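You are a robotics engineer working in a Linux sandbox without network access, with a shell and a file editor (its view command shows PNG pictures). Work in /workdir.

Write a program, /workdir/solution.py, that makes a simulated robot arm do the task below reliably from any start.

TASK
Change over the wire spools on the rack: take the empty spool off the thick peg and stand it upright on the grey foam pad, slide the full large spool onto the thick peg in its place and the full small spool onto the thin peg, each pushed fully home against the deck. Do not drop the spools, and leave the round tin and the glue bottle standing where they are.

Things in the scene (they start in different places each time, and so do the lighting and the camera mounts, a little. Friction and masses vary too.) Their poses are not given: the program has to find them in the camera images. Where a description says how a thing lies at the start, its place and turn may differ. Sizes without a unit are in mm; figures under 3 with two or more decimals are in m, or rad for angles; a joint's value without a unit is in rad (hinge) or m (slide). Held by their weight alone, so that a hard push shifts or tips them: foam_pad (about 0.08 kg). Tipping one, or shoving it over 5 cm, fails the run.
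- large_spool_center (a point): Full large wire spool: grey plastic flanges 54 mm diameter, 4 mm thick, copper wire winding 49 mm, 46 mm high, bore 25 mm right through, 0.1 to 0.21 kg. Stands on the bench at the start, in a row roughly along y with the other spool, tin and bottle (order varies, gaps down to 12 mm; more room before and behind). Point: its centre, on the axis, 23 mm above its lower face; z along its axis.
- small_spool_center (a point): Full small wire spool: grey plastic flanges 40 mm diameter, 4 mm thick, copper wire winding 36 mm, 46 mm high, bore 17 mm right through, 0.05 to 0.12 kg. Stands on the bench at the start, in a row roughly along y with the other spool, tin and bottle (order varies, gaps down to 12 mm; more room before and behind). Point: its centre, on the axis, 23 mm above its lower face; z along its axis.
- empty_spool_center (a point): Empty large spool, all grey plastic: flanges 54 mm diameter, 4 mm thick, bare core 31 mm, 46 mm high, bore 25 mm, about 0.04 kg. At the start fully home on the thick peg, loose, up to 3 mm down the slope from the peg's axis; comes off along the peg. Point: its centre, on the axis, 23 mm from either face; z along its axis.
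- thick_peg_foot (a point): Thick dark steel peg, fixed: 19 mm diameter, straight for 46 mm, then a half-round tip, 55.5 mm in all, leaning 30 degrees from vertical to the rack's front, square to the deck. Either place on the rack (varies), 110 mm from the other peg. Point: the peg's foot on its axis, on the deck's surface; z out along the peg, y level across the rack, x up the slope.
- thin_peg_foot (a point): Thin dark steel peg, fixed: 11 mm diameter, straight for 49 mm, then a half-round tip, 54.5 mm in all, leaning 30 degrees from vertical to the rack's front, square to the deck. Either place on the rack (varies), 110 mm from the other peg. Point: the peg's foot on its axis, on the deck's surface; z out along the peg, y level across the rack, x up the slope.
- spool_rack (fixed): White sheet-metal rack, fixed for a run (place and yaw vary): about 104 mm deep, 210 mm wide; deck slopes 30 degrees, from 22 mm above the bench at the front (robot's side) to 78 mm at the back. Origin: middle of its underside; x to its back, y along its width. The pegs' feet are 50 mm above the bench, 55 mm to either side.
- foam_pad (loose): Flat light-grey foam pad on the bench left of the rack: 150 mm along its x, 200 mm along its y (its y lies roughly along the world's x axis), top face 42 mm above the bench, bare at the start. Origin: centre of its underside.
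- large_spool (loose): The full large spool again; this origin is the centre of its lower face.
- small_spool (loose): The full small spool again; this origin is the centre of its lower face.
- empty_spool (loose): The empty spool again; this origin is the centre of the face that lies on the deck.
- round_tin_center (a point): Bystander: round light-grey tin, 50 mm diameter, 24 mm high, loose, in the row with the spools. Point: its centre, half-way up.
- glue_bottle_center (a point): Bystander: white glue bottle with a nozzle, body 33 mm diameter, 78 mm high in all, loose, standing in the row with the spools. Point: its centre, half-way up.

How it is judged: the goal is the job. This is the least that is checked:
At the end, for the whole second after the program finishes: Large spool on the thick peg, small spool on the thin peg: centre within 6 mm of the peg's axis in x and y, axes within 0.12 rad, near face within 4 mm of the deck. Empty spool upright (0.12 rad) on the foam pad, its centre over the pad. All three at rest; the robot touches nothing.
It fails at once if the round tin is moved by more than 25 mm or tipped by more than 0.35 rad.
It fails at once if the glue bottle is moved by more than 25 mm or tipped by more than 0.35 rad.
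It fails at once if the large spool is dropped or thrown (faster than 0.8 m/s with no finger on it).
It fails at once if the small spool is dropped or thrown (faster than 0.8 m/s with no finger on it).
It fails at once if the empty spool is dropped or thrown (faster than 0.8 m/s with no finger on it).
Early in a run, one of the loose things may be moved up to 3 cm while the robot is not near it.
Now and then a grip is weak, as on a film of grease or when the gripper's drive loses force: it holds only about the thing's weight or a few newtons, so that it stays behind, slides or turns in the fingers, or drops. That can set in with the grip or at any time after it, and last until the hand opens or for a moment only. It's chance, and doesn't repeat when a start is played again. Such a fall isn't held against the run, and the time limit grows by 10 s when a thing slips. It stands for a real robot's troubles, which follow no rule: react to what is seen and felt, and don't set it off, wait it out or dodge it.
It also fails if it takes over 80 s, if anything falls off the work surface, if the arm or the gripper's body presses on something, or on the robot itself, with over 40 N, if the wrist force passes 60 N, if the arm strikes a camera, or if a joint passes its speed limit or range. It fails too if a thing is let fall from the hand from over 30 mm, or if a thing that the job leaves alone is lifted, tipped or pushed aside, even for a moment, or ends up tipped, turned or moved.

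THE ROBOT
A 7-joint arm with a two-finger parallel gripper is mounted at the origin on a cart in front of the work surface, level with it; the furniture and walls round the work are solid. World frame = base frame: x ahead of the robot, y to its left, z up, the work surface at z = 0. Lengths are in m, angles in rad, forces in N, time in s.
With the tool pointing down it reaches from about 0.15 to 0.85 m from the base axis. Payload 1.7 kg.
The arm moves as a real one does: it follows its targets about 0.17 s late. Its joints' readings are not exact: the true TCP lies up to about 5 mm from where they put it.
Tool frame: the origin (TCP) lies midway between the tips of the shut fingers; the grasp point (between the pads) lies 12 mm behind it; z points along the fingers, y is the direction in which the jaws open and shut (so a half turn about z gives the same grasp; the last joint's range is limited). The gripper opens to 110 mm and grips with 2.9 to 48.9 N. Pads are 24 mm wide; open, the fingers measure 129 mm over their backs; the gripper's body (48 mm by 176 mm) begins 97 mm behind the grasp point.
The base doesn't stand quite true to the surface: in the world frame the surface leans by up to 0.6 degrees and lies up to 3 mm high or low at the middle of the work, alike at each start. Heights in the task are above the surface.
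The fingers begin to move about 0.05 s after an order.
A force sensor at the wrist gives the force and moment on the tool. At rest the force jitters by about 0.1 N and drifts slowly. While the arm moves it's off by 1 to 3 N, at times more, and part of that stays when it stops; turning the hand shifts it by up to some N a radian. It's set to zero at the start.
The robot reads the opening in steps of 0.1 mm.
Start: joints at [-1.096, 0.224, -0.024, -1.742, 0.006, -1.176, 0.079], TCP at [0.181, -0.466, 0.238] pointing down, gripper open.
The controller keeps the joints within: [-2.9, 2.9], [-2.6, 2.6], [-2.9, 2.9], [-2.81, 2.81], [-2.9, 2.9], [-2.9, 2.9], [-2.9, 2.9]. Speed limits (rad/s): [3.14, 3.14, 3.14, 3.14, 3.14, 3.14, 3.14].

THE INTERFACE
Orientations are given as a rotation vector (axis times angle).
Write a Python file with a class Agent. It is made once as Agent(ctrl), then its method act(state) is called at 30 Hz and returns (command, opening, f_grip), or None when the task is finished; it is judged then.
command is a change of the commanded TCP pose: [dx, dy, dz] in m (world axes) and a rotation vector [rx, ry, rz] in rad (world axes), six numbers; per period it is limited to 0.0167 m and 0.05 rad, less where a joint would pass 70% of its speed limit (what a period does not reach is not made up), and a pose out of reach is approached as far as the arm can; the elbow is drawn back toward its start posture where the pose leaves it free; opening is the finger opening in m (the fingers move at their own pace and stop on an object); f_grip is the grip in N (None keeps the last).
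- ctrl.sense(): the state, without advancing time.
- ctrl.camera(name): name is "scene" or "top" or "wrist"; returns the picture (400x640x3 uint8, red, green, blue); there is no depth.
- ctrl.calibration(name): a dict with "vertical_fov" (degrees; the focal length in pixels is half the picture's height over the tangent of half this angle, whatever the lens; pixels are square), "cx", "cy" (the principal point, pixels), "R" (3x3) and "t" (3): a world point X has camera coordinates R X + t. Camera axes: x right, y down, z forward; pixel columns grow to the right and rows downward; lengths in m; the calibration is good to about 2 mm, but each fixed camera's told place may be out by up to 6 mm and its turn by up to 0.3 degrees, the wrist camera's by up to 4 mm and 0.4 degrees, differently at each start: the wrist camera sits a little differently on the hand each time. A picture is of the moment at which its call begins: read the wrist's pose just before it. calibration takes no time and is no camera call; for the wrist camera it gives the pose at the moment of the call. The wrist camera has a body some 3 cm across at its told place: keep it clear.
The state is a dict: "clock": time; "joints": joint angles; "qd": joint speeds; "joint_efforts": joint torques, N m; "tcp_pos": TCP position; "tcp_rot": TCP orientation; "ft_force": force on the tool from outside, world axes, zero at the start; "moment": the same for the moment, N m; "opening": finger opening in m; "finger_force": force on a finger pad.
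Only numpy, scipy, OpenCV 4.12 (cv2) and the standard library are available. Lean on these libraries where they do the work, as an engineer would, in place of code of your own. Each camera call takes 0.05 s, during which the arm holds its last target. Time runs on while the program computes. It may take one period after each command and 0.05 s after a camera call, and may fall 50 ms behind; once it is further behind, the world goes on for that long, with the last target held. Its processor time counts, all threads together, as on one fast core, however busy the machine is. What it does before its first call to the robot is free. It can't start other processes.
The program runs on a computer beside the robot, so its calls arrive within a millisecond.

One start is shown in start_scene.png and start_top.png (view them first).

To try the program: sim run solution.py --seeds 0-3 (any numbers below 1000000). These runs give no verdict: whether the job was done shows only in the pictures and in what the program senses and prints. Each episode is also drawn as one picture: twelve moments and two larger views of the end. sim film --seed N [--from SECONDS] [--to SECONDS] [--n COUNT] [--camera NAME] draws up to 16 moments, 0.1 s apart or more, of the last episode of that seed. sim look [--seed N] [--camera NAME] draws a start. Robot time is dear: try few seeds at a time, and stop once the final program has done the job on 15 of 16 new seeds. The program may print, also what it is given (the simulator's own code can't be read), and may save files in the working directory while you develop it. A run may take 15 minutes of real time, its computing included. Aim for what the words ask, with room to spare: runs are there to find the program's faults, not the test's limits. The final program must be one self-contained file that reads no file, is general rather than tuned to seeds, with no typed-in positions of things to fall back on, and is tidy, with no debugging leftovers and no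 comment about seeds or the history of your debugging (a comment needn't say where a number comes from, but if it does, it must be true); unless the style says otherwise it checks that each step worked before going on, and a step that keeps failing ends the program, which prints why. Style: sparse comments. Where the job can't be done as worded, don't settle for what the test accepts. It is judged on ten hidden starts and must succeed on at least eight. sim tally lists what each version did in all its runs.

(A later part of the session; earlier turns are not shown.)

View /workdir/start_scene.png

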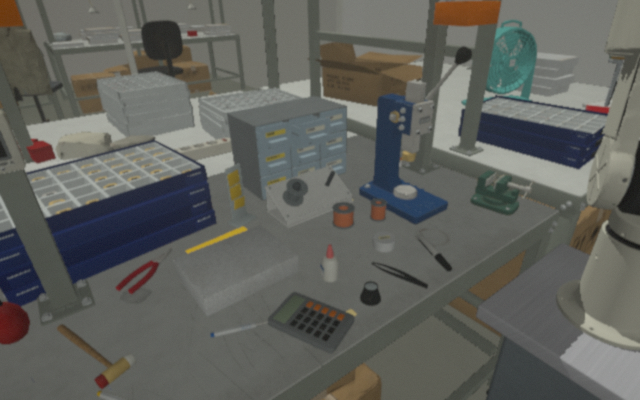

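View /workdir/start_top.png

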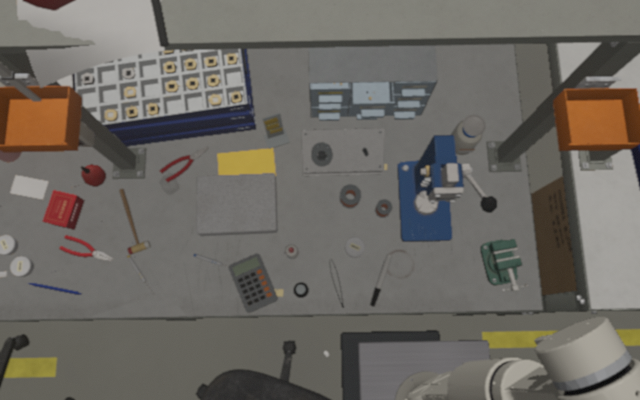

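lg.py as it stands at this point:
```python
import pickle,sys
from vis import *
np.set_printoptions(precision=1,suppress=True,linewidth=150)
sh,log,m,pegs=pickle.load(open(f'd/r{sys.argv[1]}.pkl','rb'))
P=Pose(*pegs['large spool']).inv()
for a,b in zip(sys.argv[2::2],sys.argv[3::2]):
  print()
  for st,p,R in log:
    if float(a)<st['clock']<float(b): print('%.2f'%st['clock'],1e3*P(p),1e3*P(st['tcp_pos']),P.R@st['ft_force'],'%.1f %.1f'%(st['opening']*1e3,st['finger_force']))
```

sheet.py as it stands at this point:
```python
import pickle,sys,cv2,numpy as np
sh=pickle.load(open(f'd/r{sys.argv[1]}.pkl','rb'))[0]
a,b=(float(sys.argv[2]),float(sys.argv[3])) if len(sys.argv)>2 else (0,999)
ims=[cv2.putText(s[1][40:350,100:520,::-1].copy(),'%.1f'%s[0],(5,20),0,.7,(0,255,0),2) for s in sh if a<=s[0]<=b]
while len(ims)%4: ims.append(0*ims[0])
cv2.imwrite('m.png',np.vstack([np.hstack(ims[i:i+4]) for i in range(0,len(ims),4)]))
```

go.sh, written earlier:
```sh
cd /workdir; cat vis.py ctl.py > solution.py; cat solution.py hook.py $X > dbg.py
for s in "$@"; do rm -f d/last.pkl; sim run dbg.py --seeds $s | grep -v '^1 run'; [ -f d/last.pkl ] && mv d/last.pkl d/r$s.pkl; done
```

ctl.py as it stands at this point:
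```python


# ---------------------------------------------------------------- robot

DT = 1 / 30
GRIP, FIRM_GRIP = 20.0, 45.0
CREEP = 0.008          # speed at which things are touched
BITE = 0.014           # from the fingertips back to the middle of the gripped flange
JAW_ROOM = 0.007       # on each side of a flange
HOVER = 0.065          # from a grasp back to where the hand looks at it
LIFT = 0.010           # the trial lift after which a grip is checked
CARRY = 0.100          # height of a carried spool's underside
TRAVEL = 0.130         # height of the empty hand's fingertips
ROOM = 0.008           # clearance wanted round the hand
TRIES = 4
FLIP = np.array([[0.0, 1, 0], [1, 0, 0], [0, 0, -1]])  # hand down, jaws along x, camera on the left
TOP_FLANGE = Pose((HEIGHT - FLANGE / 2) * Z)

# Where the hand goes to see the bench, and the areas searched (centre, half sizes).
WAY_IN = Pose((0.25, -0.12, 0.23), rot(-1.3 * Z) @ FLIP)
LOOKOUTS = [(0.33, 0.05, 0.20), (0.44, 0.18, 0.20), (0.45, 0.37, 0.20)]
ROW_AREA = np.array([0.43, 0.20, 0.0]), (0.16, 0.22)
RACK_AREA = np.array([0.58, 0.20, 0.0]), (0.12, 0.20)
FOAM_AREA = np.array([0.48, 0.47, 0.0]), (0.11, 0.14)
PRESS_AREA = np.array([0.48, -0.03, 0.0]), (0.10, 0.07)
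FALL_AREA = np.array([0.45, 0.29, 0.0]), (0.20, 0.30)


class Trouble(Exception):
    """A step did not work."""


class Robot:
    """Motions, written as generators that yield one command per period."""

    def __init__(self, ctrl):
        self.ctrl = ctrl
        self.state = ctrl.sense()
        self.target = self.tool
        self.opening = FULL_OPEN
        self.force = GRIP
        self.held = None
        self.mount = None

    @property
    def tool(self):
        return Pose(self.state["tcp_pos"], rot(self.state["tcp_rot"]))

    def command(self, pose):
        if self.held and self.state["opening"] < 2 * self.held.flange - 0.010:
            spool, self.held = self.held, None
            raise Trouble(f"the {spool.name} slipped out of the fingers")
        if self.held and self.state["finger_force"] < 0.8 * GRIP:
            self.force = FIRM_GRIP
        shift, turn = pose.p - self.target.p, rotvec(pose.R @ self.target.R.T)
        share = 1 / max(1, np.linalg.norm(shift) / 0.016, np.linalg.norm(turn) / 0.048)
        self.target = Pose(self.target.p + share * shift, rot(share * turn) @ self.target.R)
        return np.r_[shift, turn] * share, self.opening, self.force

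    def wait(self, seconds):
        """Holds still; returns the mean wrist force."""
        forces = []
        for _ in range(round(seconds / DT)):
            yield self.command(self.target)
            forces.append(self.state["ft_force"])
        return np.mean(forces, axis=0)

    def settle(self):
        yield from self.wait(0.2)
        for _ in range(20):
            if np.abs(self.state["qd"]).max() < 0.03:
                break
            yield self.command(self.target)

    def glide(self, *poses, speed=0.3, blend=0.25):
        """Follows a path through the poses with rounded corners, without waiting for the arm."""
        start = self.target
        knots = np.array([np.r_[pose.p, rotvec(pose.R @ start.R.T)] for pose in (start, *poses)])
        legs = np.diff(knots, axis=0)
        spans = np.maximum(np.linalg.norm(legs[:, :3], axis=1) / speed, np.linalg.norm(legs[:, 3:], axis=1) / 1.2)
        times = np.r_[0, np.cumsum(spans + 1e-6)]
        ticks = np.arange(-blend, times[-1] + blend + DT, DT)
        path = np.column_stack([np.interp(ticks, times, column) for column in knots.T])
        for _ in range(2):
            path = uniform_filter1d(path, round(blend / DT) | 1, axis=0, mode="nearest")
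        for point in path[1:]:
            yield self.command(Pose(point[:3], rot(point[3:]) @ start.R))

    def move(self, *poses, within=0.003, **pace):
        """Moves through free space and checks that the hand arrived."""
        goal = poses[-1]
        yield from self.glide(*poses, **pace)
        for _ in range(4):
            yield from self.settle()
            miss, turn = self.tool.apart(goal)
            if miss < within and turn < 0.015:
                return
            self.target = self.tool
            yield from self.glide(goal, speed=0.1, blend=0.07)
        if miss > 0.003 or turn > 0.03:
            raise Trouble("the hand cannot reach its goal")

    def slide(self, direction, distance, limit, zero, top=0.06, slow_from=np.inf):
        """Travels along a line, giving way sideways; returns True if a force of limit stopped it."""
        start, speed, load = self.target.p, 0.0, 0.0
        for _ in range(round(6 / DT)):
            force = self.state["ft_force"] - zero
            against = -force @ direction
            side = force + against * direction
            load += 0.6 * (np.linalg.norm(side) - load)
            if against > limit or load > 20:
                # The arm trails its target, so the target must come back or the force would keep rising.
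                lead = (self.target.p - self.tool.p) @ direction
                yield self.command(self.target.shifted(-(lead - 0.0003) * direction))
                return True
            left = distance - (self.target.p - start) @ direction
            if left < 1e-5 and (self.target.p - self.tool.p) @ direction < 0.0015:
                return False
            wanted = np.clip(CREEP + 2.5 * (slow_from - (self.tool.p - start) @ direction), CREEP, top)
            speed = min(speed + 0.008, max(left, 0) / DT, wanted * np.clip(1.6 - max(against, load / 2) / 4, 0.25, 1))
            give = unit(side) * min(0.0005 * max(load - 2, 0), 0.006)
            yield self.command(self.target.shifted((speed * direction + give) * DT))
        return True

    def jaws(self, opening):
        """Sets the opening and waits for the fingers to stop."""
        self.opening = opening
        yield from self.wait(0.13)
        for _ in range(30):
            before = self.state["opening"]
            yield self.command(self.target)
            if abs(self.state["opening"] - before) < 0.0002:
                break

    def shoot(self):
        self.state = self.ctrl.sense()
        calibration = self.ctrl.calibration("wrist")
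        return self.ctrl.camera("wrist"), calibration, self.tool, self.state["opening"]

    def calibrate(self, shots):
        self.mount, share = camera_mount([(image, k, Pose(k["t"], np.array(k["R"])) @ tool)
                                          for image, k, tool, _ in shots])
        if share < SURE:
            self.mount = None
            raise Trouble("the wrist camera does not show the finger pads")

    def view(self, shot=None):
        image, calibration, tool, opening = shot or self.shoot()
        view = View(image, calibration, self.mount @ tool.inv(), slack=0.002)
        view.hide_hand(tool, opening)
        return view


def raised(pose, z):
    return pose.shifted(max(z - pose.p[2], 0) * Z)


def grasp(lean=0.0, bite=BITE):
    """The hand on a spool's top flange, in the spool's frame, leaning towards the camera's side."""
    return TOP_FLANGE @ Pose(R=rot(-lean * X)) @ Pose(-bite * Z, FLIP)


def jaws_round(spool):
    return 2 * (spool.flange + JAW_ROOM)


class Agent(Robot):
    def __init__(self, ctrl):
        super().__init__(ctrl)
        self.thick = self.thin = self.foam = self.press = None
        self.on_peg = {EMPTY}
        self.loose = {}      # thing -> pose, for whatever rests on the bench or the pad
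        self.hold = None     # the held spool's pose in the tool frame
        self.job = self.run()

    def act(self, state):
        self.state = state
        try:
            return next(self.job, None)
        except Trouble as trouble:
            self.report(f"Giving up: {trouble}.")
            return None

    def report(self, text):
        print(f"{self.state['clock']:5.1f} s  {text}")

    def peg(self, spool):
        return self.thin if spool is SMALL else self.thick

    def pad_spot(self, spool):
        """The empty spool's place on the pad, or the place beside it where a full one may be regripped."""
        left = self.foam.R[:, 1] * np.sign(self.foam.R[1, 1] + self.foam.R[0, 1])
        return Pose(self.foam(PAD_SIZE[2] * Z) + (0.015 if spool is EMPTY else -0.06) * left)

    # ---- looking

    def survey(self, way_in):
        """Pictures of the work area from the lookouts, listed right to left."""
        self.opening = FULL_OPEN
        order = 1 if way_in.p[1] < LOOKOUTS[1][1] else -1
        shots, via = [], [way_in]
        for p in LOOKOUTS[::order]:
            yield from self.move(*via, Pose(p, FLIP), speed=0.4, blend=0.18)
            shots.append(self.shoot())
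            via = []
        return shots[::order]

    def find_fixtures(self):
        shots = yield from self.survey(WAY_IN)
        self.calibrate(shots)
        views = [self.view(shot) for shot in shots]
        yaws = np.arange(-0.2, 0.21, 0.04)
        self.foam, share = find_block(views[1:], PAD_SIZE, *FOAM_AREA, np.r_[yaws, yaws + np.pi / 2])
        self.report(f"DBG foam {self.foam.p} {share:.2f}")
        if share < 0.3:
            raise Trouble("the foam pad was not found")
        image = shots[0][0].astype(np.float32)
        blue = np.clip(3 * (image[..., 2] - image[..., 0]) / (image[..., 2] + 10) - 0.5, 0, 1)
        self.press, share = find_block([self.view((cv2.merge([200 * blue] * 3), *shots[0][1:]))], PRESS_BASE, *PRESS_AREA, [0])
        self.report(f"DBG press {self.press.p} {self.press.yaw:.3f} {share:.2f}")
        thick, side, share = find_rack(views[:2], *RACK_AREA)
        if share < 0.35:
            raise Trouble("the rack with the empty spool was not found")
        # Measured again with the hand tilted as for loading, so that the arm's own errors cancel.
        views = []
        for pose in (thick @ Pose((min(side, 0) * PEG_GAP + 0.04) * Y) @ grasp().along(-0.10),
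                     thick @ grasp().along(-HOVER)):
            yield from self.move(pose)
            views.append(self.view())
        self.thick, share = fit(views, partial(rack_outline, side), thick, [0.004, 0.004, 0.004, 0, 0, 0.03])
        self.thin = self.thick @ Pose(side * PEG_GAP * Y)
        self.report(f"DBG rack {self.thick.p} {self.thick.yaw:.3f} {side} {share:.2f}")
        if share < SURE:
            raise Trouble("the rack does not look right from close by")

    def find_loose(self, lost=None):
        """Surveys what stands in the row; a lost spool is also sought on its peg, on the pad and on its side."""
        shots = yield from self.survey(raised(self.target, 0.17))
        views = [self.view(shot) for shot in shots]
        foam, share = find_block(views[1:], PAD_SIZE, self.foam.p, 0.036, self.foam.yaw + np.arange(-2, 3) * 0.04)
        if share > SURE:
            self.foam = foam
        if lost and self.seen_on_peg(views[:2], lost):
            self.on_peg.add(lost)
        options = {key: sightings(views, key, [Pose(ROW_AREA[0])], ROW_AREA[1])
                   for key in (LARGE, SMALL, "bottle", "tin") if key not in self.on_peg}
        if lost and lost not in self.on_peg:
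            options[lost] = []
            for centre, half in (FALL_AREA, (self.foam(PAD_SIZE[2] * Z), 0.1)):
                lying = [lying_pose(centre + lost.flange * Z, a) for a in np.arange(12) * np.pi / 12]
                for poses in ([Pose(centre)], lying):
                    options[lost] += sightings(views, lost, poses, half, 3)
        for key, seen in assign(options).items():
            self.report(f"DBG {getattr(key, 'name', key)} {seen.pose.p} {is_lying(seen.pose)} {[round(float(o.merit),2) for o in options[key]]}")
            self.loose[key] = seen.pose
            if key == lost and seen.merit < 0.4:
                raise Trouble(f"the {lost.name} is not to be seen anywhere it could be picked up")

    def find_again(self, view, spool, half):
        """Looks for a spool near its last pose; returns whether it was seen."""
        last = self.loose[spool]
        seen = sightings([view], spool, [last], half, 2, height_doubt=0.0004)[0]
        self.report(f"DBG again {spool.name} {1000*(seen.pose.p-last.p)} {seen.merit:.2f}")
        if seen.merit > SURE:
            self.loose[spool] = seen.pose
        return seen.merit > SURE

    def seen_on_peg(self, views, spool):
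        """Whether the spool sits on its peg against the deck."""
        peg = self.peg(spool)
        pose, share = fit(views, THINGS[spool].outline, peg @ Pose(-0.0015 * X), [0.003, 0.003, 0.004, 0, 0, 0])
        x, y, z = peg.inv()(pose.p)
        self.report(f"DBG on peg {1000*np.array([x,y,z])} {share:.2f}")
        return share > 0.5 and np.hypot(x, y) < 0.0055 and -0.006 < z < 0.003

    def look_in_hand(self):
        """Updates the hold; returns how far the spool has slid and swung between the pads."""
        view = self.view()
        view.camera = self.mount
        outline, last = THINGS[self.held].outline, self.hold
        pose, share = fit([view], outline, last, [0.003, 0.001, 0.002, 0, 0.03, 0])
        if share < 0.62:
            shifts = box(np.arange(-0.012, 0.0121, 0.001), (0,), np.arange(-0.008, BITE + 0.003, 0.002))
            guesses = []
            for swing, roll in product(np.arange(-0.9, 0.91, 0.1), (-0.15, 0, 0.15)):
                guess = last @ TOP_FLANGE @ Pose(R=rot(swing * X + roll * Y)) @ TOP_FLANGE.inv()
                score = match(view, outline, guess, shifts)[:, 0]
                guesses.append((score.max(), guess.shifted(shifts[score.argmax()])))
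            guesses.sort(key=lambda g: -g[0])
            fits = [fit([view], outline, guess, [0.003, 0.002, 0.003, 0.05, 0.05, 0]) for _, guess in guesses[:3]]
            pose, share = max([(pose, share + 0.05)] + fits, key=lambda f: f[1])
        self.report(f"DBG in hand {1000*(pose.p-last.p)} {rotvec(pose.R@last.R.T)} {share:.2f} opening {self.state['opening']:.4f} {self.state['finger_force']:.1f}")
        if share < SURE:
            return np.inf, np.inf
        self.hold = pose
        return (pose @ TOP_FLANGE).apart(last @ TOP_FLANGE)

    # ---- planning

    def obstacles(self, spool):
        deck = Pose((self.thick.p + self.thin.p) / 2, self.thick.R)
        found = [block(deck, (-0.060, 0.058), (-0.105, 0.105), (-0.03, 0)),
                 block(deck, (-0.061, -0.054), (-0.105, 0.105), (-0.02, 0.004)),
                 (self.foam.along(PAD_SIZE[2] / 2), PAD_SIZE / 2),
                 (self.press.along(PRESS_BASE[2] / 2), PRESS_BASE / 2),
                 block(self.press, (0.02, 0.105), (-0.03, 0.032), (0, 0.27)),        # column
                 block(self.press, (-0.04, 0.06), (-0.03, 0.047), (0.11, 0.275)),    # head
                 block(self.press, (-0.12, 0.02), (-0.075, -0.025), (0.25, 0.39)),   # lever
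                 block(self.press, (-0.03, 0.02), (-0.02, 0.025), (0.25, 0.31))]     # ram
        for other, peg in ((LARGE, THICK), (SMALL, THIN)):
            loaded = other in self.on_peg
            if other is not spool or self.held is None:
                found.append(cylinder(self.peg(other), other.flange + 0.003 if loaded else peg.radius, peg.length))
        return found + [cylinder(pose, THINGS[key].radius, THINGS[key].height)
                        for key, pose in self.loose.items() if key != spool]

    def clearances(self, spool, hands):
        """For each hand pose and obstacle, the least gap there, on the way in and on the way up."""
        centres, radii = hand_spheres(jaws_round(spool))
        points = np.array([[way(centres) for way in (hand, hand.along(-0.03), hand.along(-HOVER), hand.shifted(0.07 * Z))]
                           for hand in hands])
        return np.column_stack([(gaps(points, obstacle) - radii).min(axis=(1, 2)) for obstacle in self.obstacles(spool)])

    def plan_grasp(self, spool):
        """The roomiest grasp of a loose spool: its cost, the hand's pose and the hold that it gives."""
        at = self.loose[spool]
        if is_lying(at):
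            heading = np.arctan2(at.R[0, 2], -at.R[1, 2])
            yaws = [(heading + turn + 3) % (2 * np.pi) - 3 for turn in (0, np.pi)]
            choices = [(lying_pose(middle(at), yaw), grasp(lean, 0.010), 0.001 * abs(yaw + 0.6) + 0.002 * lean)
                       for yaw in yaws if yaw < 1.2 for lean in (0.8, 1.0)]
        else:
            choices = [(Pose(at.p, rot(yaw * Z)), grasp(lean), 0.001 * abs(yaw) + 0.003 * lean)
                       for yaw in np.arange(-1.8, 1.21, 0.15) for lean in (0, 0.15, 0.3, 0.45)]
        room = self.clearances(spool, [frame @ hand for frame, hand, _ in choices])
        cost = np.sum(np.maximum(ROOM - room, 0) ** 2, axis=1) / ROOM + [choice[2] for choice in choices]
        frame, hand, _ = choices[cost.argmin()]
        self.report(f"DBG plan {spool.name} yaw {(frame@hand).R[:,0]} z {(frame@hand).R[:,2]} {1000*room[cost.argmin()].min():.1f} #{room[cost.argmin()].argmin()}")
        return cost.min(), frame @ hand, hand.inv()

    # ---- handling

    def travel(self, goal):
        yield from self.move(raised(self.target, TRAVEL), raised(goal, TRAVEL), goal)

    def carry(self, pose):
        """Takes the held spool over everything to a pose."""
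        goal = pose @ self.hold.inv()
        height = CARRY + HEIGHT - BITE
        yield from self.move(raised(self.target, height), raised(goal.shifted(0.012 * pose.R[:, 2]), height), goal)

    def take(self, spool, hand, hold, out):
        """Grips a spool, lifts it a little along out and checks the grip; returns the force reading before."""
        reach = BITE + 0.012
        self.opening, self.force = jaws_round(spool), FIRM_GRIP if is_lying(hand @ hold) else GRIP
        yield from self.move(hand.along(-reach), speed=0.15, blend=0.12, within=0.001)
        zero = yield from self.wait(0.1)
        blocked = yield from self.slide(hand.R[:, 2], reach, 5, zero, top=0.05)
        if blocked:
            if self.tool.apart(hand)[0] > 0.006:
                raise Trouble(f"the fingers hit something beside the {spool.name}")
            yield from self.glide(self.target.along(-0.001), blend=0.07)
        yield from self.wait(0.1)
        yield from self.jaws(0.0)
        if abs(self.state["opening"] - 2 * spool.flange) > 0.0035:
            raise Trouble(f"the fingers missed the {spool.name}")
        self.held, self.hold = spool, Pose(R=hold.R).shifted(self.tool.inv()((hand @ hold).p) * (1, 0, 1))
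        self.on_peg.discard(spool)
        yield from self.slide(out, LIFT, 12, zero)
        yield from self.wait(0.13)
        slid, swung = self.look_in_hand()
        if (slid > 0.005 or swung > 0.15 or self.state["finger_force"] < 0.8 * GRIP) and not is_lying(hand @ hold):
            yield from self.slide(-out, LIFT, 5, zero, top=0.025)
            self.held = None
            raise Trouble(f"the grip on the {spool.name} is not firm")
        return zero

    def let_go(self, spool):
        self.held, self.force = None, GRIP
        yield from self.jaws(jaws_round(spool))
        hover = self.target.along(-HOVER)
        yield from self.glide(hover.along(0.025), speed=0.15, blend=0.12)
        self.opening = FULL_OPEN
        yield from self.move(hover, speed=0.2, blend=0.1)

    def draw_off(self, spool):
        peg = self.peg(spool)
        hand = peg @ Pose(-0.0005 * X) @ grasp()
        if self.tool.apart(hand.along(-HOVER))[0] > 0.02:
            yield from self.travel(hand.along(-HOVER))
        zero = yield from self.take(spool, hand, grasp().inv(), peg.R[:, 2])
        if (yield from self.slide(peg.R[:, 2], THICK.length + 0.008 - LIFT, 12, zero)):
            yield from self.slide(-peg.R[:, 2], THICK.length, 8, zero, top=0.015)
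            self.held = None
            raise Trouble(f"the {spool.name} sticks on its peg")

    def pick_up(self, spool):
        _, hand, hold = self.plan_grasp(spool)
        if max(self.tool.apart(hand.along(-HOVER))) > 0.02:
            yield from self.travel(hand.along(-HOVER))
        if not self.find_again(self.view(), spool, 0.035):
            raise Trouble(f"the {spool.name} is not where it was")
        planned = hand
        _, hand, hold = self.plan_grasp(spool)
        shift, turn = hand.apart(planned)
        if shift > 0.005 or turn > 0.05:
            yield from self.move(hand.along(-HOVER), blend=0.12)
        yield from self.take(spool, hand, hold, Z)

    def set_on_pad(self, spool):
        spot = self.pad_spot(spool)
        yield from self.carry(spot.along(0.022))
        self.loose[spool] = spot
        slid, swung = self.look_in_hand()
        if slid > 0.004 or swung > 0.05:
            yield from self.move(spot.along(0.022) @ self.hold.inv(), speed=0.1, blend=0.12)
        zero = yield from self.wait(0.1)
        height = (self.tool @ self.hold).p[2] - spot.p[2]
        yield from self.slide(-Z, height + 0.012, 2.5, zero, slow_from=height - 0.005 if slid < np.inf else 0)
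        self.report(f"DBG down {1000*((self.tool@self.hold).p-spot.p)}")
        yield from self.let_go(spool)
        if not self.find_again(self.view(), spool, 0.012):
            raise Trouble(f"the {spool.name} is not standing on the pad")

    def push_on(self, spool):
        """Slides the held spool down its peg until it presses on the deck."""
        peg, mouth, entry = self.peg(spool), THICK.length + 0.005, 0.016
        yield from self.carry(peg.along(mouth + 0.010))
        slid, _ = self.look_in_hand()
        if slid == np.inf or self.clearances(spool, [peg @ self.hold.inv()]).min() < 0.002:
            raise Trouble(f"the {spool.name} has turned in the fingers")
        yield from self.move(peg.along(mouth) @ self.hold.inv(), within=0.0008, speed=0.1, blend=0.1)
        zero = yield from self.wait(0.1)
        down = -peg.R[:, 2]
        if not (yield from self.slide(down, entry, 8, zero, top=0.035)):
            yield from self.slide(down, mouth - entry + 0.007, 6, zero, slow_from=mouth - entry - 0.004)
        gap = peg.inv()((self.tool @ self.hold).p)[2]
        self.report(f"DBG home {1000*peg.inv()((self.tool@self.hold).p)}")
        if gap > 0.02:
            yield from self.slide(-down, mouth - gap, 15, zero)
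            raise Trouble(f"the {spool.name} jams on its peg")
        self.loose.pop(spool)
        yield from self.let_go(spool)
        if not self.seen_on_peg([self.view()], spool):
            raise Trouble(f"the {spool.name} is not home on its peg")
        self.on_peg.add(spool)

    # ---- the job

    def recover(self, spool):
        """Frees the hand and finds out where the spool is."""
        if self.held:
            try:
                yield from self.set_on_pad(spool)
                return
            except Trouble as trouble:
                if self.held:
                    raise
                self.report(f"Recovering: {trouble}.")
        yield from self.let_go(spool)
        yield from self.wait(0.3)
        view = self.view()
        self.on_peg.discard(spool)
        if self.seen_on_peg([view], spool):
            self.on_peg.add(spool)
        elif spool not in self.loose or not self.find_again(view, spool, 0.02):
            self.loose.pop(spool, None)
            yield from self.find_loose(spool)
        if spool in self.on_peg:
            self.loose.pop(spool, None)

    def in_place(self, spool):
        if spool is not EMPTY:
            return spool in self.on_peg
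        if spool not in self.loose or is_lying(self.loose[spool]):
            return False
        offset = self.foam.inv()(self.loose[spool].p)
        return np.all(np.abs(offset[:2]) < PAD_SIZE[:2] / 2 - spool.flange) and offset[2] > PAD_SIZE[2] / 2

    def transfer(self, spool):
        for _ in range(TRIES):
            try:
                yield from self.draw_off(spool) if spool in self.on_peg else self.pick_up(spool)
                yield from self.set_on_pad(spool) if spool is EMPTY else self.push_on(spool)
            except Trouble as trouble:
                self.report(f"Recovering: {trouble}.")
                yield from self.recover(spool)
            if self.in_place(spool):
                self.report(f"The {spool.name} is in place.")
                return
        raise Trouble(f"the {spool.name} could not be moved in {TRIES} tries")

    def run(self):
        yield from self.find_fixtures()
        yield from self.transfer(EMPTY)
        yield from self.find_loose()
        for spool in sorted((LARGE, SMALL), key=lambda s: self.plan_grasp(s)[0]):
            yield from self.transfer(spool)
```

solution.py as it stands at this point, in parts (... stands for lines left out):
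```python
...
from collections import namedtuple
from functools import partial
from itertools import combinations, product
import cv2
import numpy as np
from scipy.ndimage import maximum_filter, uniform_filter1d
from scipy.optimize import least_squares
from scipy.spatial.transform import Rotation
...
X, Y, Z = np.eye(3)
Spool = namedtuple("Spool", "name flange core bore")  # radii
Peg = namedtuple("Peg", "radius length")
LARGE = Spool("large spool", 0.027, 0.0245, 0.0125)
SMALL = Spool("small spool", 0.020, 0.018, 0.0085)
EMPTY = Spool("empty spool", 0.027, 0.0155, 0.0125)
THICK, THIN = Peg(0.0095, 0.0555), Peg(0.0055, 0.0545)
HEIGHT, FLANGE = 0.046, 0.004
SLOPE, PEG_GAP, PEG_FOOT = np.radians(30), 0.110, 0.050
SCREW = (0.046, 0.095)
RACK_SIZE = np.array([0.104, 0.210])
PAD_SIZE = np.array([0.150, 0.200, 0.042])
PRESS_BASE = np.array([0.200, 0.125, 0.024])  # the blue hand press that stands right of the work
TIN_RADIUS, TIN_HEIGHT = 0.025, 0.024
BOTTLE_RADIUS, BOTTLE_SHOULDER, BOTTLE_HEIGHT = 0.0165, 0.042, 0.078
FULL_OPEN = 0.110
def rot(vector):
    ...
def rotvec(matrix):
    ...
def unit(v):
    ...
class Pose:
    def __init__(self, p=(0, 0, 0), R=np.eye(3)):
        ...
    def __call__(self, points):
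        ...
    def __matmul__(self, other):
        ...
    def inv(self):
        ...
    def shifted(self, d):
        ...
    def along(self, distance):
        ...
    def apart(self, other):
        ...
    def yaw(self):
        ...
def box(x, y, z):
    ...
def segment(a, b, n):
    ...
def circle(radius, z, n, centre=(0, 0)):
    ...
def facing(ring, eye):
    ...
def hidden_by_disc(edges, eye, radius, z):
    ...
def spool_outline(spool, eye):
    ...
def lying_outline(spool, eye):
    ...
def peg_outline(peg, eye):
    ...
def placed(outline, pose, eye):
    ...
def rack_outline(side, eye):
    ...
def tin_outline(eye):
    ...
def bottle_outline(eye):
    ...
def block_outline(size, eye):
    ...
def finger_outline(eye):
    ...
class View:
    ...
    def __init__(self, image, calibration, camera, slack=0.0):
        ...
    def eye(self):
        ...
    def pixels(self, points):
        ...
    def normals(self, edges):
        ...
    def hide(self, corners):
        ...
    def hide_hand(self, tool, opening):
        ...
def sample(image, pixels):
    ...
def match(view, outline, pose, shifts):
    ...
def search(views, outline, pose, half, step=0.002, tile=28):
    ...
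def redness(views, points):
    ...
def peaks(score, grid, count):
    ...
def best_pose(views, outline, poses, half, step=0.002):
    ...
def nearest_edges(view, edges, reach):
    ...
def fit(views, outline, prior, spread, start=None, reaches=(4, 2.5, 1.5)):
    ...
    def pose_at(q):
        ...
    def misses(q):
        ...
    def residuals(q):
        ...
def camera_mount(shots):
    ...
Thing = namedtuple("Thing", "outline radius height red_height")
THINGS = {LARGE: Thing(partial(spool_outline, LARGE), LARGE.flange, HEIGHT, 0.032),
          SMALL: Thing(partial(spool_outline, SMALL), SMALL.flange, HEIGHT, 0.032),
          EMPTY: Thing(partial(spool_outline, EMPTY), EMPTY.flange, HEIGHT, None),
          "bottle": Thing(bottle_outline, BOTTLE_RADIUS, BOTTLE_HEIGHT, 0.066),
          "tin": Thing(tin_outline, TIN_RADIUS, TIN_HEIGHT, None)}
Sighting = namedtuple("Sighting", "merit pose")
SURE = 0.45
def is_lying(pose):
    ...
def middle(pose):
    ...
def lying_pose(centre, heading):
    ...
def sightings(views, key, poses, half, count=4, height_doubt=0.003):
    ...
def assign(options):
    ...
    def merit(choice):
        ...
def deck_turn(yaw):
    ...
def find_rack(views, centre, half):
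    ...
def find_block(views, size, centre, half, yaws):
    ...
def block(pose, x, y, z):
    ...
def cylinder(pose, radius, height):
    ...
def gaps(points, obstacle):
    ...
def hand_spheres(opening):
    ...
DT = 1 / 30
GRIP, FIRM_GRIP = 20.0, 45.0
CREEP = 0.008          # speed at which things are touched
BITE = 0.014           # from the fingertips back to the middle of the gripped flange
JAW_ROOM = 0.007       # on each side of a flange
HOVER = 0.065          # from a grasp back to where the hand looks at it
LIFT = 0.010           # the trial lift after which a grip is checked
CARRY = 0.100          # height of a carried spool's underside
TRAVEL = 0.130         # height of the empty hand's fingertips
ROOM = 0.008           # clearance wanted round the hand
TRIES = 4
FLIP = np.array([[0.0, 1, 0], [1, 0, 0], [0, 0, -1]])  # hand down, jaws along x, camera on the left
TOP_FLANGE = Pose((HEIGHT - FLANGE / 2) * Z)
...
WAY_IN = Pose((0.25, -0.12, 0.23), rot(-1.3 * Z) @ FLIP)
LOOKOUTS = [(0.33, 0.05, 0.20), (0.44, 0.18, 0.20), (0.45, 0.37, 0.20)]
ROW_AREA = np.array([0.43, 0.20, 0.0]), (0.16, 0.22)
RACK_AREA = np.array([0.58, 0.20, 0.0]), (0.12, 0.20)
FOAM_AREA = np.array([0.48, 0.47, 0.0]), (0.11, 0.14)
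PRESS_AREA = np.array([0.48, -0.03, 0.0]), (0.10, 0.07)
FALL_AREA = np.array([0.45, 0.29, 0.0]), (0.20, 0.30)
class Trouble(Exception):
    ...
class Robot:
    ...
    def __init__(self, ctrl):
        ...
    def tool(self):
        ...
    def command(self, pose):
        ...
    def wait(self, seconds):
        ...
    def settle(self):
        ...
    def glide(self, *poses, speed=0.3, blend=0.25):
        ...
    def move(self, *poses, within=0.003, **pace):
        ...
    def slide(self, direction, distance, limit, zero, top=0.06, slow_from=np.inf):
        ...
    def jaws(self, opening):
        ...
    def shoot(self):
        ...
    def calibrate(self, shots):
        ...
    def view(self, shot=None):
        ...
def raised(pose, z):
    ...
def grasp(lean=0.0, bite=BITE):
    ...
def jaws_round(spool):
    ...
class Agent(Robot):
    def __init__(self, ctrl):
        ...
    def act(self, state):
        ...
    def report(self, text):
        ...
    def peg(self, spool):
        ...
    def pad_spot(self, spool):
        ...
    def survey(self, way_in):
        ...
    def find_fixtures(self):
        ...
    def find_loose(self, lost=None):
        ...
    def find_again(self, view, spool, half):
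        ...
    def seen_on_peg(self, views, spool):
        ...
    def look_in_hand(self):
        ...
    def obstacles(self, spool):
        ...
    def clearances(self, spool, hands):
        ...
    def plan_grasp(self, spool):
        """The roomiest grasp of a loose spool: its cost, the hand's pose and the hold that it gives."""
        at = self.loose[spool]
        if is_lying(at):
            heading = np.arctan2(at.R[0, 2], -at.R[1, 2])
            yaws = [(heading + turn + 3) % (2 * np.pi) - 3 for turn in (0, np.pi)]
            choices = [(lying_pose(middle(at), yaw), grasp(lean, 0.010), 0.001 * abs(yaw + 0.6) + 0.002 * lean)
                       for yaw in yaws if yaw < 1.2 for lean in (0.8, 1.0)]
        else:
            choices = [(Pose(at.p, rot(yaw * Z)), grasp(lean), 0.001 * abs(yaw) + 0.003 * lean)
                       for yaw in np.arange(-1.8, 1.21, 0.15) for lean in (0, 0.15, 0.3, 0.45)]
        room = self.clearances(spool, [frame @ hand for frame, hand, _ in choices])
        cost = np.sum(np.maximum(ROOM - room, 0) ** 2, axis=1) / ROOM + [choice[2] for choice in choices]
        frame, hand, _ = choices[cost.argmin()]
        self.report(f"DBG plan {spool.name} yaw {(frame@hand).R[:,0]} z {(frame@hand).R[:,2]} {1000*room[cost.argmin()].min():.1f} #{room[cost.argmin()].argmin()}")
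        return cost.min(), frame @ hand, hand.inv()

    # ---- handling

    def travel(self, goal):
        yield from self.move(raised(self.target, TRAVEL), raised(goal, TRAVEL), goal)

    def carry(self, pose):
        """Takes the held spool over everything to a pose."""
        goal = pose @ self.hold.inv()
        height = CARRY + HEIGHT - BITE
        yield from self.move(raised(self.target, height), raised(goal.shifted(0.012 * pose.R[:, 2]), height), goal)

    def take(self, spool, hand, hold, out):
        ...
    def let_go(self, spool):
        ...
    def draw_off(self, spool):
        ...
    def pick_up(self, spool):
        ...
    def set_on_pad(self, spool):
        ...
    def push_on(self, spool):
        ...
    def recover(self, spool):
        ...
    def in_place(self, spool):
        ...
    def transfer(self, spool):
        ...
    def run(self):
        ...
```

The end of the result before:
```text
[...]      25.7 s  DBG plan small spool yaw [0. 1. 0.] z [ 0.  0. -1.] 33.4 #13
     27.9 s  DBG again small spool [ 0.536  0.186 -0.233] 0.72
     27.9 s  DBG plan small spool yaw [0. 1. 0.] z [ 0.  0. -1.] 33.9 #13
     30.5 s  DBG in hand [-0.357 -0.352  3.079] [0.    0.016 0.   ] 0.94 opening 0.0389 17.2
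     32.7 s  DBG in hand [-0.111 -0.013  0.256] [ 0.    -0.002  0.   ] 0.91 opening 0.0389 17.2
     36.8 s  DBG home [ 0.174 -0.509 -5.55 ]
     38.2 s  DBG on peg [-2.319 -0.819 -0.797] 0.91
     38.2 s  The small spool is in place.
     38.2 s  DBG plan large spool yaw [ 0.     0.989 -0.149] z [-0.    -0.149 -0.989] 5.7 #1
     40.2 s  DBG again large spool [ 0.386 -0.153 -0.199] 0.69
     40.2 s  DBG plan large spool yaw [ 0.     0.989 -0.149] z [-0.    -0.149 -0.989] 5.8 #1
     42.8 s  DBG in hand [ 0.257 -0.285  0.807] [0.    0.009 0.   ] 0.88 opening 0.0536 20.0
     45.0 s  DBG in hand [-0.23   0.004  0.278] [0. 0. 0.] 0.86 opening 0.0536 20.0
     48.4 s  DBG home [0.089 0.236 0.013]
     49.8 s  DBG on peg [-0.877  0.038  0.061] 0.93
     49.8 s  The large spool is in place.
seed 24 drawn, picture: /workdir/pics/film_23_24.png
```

```bash
cd /workdir; python3 lg.py 24 17 19.2 | awk '{print $1,$NF}' | uniq -f1 | head; sed -i 's/0.8 \* GRIP/0.93 * GRIP/; s/^LIFT = 0.010 /LIFT = 0.012 /; s/slid > 0.005 or swung > 0.15/slid > 0.007 or swung > 0.15/' ctl.py
cat > inj_lie.py <<'E'

_B = Agent
class Agent(_B):
    def lay(s, spool, centre, heading):
        at = s.loose[spool]; g = grasp(0.8, 0.012); hand = Pose(at.p) @ g
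        yield from s.travel(hand.along(-HOVER))
        yield from s.take(spool, hand, g.inv(), Z)
        s.force = 45
        goal = lying_pose(np.array(centre) + spool.flange * Z, heading)
        yield from s.carry(goal.shifted(0.012 * Z))
        zero = yield from s.wait(.1)
        yield from s.slide(-Z, 0.02, 2, zero, slow_from=0.005)
        s.loose[spool] = at
        s.report('LAID')
        s.held = None
        yield from s.recover(spool)
    def run(s):
        yield from s.find_fixtures()
        yield from s.transfer(EMPTY)
        sp = SPOOL
        if sp is not EMPTY: yield from s.find_loose()
        yield from s.lay(sp, WHERE, HEAD)
        yield from s.transfer(sp)
E
echo 'SPOOL,WHERE,HEAD=LARGE,(.42,.17,0),0.3' > cfg.py; X="inj_lie.py cfg.py" bash go.sh 20 | tail -32; python3 sheet.py 20 26 90
```

View /workdir/m.png

```text
 
17.03 15.5
seed 20: stopped at 33.23 s: the arm or the gripper's body pressed on something with over 40 N (arm wrist2 on the_hand_press_c4) (33.23 s, 1.23 s of it while the program computed)
  peaks (forces smoothed over 0.04 s; joint_speed as a share of its limit): {'wrist_N': 14.29, 'joint_speed': 0.57}
  printed:
      7.1 s  DBG foam [ 0.489  0.466 -0.002] 0.73
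      7.1 s  DBG press [ 0.492 -0.02   0.003] 0.009 0.47
     11.8 s  DBG rack [0.612 0.194 0.047] 0.168 -1 0.72
     15.1 s  DBG in hand [-0.231 -0.305  1.23 ] [0.    0.009 0.   ] 0.87 opening 0.0524 20.0
     18.8 s  DBG in hand [-0.021 -0.16   0.433] [0.    0.006 0.   ] 0.87 opening 0.0524 20.0
     20.5 s  DBG down [ 0.098 -0.115 -3.272]
     21.9 s  DBG again empty spool [ 0.322  0.286 -0.037] 0.66
     21.9 s  The empty spool is in place.
     25.4 s  DBG large spool [ 0.413  0.164 -0.001] False [0.56, 0.23, 0.2, 0.18]
     25.4 s  DBG small spool [0.462 0.254 0.001] False [0.54, 0.27, 0.24, 0.23]
     25.4 s  DBG bottle [0.447 0.339 0.003] False [0.46, 0.3, 0.28, 0.22]
     25.4 s  DBG tin [0.384 0.289 0.   ] False [0.57, 0.39, 0.31, 0.24]
     31.2 s  DBG in hand [-0.807 -0.262 -1.688] [ 0.    -0.004  0.   ] 0.93 opening 0.0542 20.0
seed 20 drawn, picture: /workdir/pics/film_24_20.png
```

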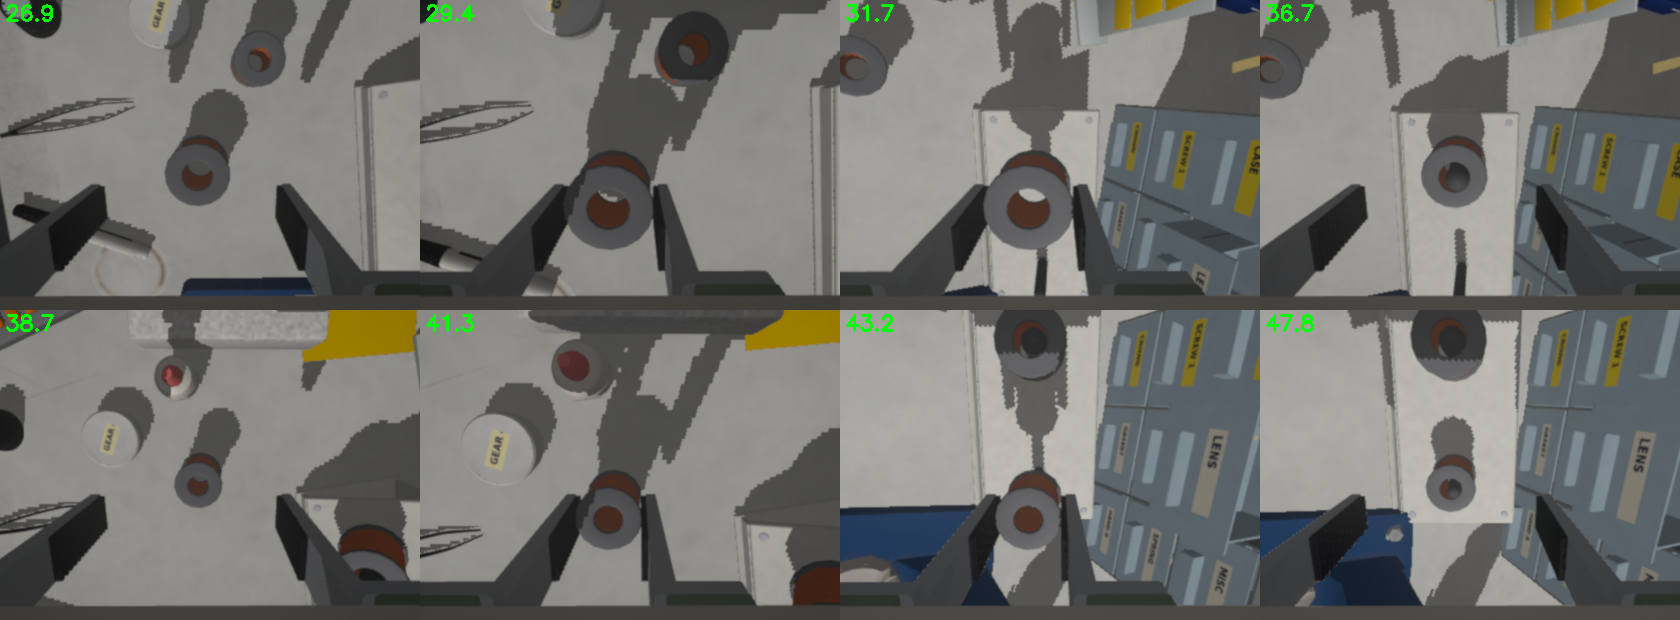

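```bash
cd /workdir; python3 - <<'E'
s=open('ctl.py').read()
s=s.replace('''            yaws = [(heading + turn + 3) % (2 * np.pi) - 3 for turn in (0, np.pi)]
            choices = [(lying_pose(middle(at), yaw), grasp(lean, 0.010), 0.001 * abs(yaw + 0.6) + 0.002 * lean)
                       for yaw in yaws if yaw < 1.2 for lean in (0.8, 1.0)]
''','''            choices = [(lying_pose(middle(at), yaw), grasp(lean, 0.010), 0.001 * abs(yaw + 2))
                       for yaw in heading + np.pi * np.arange(-2, 2) if -3.8 < yaw < 0 for lean in (0.8, 1.05)]
''')
s=s.replace('''    def travel(self, goal):
        yield from self.move(raised(self.target, TRAVEL), raised(goal, TRAVEL), goal)
''','''    def travel(self, goal, height=TRAVEL, before=None):
        """Goes up, across and down; a large turn goes by way of an upright hand, round the side the wrist allows."""
        via = [raised(self.target, height), raised(before or goal, height)]
        if self.target.apart(goal)[1] > 1.7:
            spot = (via[0].p + via[1].p) / 2
            spot[1] = max(spot[1], self.press.p[1] + 0.18)
            yield from self.glide(via.pop(0), Pose(spot, rot(-1.5 * Z) @ FLIP))
        yield from self.move(*via, goal)
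''')
s=s.replace('''        height = CARRY + HEIGHT - BITE
        yield from self.move(raised(self.target, height), raised(goal.shifted(0.012 * pose.R[:, 2]), height), goal)
''','''        yield from self.travel(goal, CARRY + HEIGHT - BITE, goal.shifted(0.012 * pose.R[:, 2]))
''')
open('ctl.py','w').write(s)
E
cat vis.py ctl.py > solution.py
cat > mock.py <<'E'
from solution import *
import solution,sys
np.set_printoptions(precision=2,suppress=True,linewidth=170)
q0=np.array([-1.096,0.224,-0.024,-1.742,0.006,-1.176,0.079]);sg=(1,1,1,-1,1,-1,1);lim=np.array([2.9,2.6,2.9,2.81,2.9,2.9,2.9])
off=[(0,0,.2548),(0,.0707,0),(0,0,.4864),(0,-.0692,0),(0,0,.425),(0,-.0438,0),(0,0,.3274)]
def fk(q):
    R=np.eye(3);p=np.zeros(3);A=[];O=[]
    for i in range(7):
        ax=(Y if i%2 else Z)*sg[i];A.append(R@ax);O.append(p.copy());R=R@cv2.Rodrigues(ax*q[i])[0];p=p+R@off[i]
    A=np.array(A);O=np.array(O)
    return Pose(p,R@rot(np.pi*Z)),np.vstack([np.cross(A,p-O).T,A.T]),O
class C:
    def __init__(s,q): s.q=q.copy();s.t=0
    def sense(s):
        P=fk(s.q)[0];return dict(clock=s.t,tcp_pos=P.p,tcp_rot=rotvec(P.R),qd=np.zeros(7),opening=.054,finger_force=20,ft_force=np.zeros(3))
    def step(s,c):
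        P=fk(s.q)[0];G=Pose(P.p+c[:3],rot(c[3:])@P.R);q=s.q.copy()
        for it in range(2):
            P,J,O=fk(q);e=np.r_[G.p-P.p,rotvec(G.R@P.R.T)];Ji=J.T@np.linalg.inv(J@J.T+1e-4*np.eye(6))
            q=np.clip(q+Ji@e+(np.eye(7)-Ji@J)@(q0-q)*.03,-lim,lim)
        d=q-s.q;s.q+=d/max(1,np.abs(d).max()/.073);s.t+=DT
class A(Agent):
    def report(s,t): pass
def drive(a,g,sp,rec):
    for c in g:
        a.ctrl.step(c[0]);a.state=a.ctrl.sense();P,J,O=fk(a.ctrl.q)
        cen,r=hand_spheres(.068);pts=np.vstack([P(cen),O[5]+np.outer(np.linspace(0,1,8),O[4]-O[5]),O[5]+(O[5]-O[6])]);r=np.r_[r,[.045]*9]
        ob=a.obstacles(sp)
        rec['press']=min(rec['press'],min((gaps(pts,o)-r).min() for o in ob[4:8]))
        rec['cab']=min(rec['cab'],(gaps(pts,block(Pose(),(.72,.9),(-.02,.28),(0,.2)))-r).min())
        rec['lim']=min(rec['lim'],(lim-np.abs(a.ctrl.q)).min());rec['j']=int((lim-np.abs(a.ctrl.q)).argmin()) if rec['lim']==(lim-np.abs(a.ctrl.q)).min() else rec['j']
        rec['err']=max(rec['err'],P.apart(a.target)[0]);rec['base']=min(rec['base'],np.hypot(*O[5][:2]))
def new():return dict(press=1,cab=1,lim=9,j=0,err=0,base=9)
a=A(C(q0));a.press=Pose((.493,-.021,0));a.foam=Pose((.5,.45,0));a.thick=Pose((.6,.2,.05),deck_turn(.1));a.thin=a.thick@Pose(-.11*Y)
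r=new();drive(a,a.move(WAY_IN,*[Pose(p,FLIP) for p in LOOKOUTS[:2]],speed=.4,blend=.18),LARGE,r);print(r,a.ctrl.q);q1=a.ctrl.q.copy()
def case(pose,sp,thick,side):
    a.ctrl=C(q1);a.state=a.ctrl.sense();a.target=a.tool;a.loose={sp:pose};a.held=None;a.on_peg=set();a.thick=thick;a.thin=thick@Pose(side*.11*Y);r=new()
    try:
        cost,hand,a.hold=a.plan_grasp(sp);r['room']=a.clearances(sp,[hand]).min()
        drive(a,a.travel(hand.along(-HOVER)),sp,r);drive(a,a.move(hand),sp,r);a.held=sp
        drive(a,a.carry(a.peg(sp).along(.07)),sp,r);r['pegroom']=a.clearances(sp,[a.peg(sp)@a.hold.inv()]).min();drive(a,a.move(a.peg(sp)@a.hold.inv()),sp,r);a.held=None
        drive(a,a.move(a.target.along(-HOVER)),sp,r);drive(a,a.travel(Pose((.42,.06,.1),FLIP)),sp,r)
    except Trouble as t: r['T']=str(t)
    return {k:(round(float(v),3) if not isinstance(v,str) else v) for k,v in r.items()}
if sys.argv[1]=='lie':
  for xy in ((.36,.15),(.45,.12),(.48,.25)):
    for h in np.arange(0,3.1,.52): print(xy,round(h,1),case(lying_pose(np.r_[xy,.027],h),LARGE,Pose((.6,.2,.05),deck_turn(.1)),-1))
else:
  for xy in ((.33,.04),(.42,.04),(.5,.04),(.55,.04),(.35,.3)):
    for rk in ((.63,.08,.1),(.55,.08,.25),(.55,.08,-.05),(.66,.2,0)): 
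      if xy[0]<rk[0]-.07: print(xy,rk,case(Pose(np.r_[xy,0]),LARGE,Pose((*rk[:2],.05),deck_turn(rk[2])),1))
E
python3 mock.py lie & python3 mock.py st > st.txt; wait; cat st.txt
```

```text
{'press': np.float64(-0.0076732729073061695), 'cab': np.float64(0.22035998492258008), 'lim': np.float64(0.5466147215552359), 'j': 3, 'err': np.float64(0.0005181860180469983), 'base': np.float64(0.27885196724069816)} [-0.2   0.13  0.77 -1.98 -0.1  -1.07 -0.95]
(0.36, 0.15) 0.0 {'press': 0.011, 'cab': 0.096, 'lim': 0.0, 'j': 6.0, 'err': 0.004, 'base': 0.413, 'room': 0.094, 'pegroom': 0.026}
(0.36, 0.15) 0.5 {'press': 0.078, 'cab': 0.22, 'lim': 0.0, 'j': 6.0, 'err': 0.004, 'base': 0.368, 'room': 0.085, 'T': 'the hand cannot reach its goal'}
(0.36, 0.15) 1.0 {'press': 0.01, 'cab': 0.097, 'lim': 0.124, 'j': 3.0, 'err': 0.025, 'base': 0.274, 'room': 0.095, 'pegroom': 0.026}
(0.36, 0.15) 1.6 {'press': 0.065, 'cab': 0.22, 'lim': 0.0, 'j': 3.0, 'err': 0.084, 'base': 0.2, 'room': 0.075, 'T': 'the hand cannot reach its goal'}
(0.36, 0.15) 2.1 {'press': 0.049, 'cab': 0.22, 'lim': 0.0, 'j': 6.0, 'err': 0.033, 'base': 0.137, 'room': 0.067, 'T': 'the hand cannot reach its goal'}
(0.36, 0.15) 2.6 {'press': 0.007, 'cab': 0.22, 'lim': 0.0, 'j': 6.0, 'err': 0.005, 'base': 0.272, 'room': 0.038, 'T': 'the hand cannot reach its goal'}
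(0.45, 0.12) 0.0 {'press': 0.011, 'cab': 0.096, 'lim': 0.153, 'j': 6.0, 'err': 0.004, 'base': 0.413, 'room': 0.034, 'pegroom': 0.026}
(0.45, 0.12) 0.5 {'press': 0.011, 'cab': 0.096, 'lim': 0.08, 'j': 6.0, 'err': 0.005, 'base': 0.401, 'room': 0.061, 'pegroom': 0.026}
(0.45, 0.12) 1.0 {'press': 0.011, 'cab': 0.096, 'lim': 0.0, 'j': 6.0, 'err': 0.01, 'base': 0.291, 'room': 0.044, 'pegroom': 0.026}
(0.45, 0.12) 1.6 {'press': 0.046, 'cab': 0.218, 'lim': 0.0, 'j': 3.0, 'err': 0.036, 'base': 0.222, 'room': 0.035, 'T': 'the hand cannot reach its goal'}
(0.45, 0.12) 2.1 {'press': 0.008, 'cab': 0.096, 'lim': 0.067, 'j': 6.0, 'err': 0.058, 'base': 0.234, 'room': 0.021, 'pegroom': 0.026}
(0.45, 0.12) 2.6 {'press': 0.009, 'cab': 0.092, 'lim': 0.102, 'j': 6.0, 'err': 0.004, 'base': 0.413, 'room': 0.03, 'pegroom': 0.027}
(0.48, 0.25) 0.0 {'press': 0.011, 'cab': 0.096, 'lim': 0.232, 'j': 6.0, 'err': 0.004, 'base': 0.413, 'room': 0.021, 'pegroom': 0.026}
(0.48, 0.25) 0.5 {'press': 0.011, 'cab': 0.096, 'lim': 0.249, 'j': 6.0, 'err': 0.004, 'base': 0.413, 'room': 0.025, 'pegroom': 0.026}
(0.48, 0.25) 1.0 {'press': 0.011, 'cab': 0.096, 'lim': 0.141, 'j': 6.0, 'err': 0.007, 'base': 0.406, 'room': 0.032, 'pegroom': 0.026}
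(0.48, 0.25) 1.6 {'press': 0.011, 'cab': 0.096, 'lim': 0.137, 'j': 3.0, 'err': 0.021, 'base': 0.279, 'room': 0.055, 'pegroom': 0.026}
(0.48, 0.25) 2.1 {'press': 0.011, 'cab': 0.096, 'lim': 0.262, 'j': 6.0, 'err': 0.05, 'base': 0.278, 'room': 0.047, 'pegroom': 0.026}
(0.48, 0.25) 2.6 {'press': 0.01, 'cab': 0.091, 'lim': 0.434, 'j': 3.0, 'err': 0.002, 'base': 0.384, 'room': 0.028, 'pegroom': 0.027}
{'press': np.float64(-0.0076732729073061695), 'cab': np.float64(0.22035998492258008), 'lim': np.float64(0.5466147215552359), 'j': 3, 'err': np.float64(0.0005181860180469983), 'base': np.float64(0.27885196724069816)} [-0.2   0.13  0.77 -1.98 -0.1  -1.07 -0.95]
(0.33, 0.04) (0.63, 0.08, 0.1) {'press': -0.001, 'cab': 0.064, 'lim': 0.311, 'j': 3.0, 'err': 0.003, 'base': 0.318, 'room': 0.02, 'pegroom': 0.012}
(0.33, 0.04) (0.55, 0.08, 0.25) {'press': 0.003, 'cab': 0.144, 'lim': 0.311, 'j': 3.0, 'err': 0.005, 'base': 0.318, 'room': 0.02, 'pegroom': 0.005}
(0.33, 0.04) (0.55, 0.08, -0.05) {'press': 0.004, 'cab': 0.148, 'lim': 0.311, 'j': 3.0, 'err': 0.005, 'base': 0.318, 'room': 0.02, 'pegroom': 0.028}
(0.33, 0.04) (0.66, 0.2, 0) {'press': 0.011, 'cab': 0.036, 'lim': 0.311, 'j': 3.0, 'err': 0.002, 'base': 0.318, 'room': 0.02, 'pegroom': 0.028}
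(0.42, 0.04) (0.63, 0.08, 0.1) {'press': 0.007, 'cab': 0.066, 'lim': 0.462, 'j': 3.0, 'err': 0.002, 'base': 0.388, 'room': 0.008, 'pegroom': 0.026}
(0.42, 0.04) (0.55, 0.08, 0.25) {'press': 0.01, 'cab': 0.145, 'lim': 0.316, 'j': 3.0, 'err': 0.005, 'base': 0.31, 'room': 0.008, 'pegroom': 0.021}
(0.42, 0.04) (0.55, 0.08, -0.05) {'press': 0.01, 'cab': 0.145, 'lim': 0.376, 'j': 3.0, 'err': 0.008, 'base': 0.334, 'room': 0.008, 'pegroom': 0.026}
(0.42, 0.04) (0.66, 0.2, 0) {'press': 0.01, 'cab': 0.035, 'lim': 0.462, 'j': 3.0, 'err': 0.002, 'base': 0.388, 'room': 0.008, 'pegroom': 0.026}
(0.5, 0.04) (0.63, 0.08, 0.1) {'press': 0.002, 'cab': 0.066, 'lim': 0.531, 'j': 3.0, 'err': 0.002, 'base': 0.395, 'room': 0.002, 'pegroom': 0.026}
(0.5, 0.04) (0.66, 0.2, 0) {'press': 0.005, 'cab': 0.036, 'lim': 0.586, 'j': 3.0, 'err': 0.001, 'base': 0.414, 'room': 0.002, 'pegroom': 0.026}
(0.55, 0.04) (0.63, 0.08, 0.1) {'press': 0.005, 'cab': 0.066, 'lim': 0.531, 'j': 3.0, 'err': 0.002, 'base': 0.395, 'room': 0.001, 'pegroom': 0.026}
(0.55, 0.04) (0.66, 0.2, 0) {'press': 0.005, 'cab': 0.036, 'lim': 0.585, 'j': 3.0, 'err': 0.001, 'base': 0.414, 'room': 0.005, 'pegroom': 0.026}
(0.35, 0.3) (0.63, 0.08, 0.1) {'press': 0.01, 'cab': 0.065, 'lim': 0.533, 'j': 3.0, 'err': 0.003, 'base': 0.391, 'room': 0.049, 'pegroom': 0.012}
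(0.35, 0.3) (0.55, 0.08, 0.25) {'press': 0.004, 'cab': 0.144, 'lim': 0.365, 'j': 3.0, 'err': 0.006, 'base': 0.332, 'room': 0.049, 'pegroom': 0.005}
(0.35, 0.3) (0.55, 0.08, -0.05) {'press': 0.01, 'cab': 0.145, 'lim': 0.342, 'j': 3.0, 'err': 0.005, 'base': 0.318, 'room': 0.049, 'pegroom': 0.028}
(0.35, 0.3) (0.66, 0.2, 0) {'press': 0.01, 'cab': 0.036, 'lim': 0.58, 'j': 3.0, 'err': 0.002, 'base': 0.414, 'room': 0.049, 'pegroom': 0.028}
```

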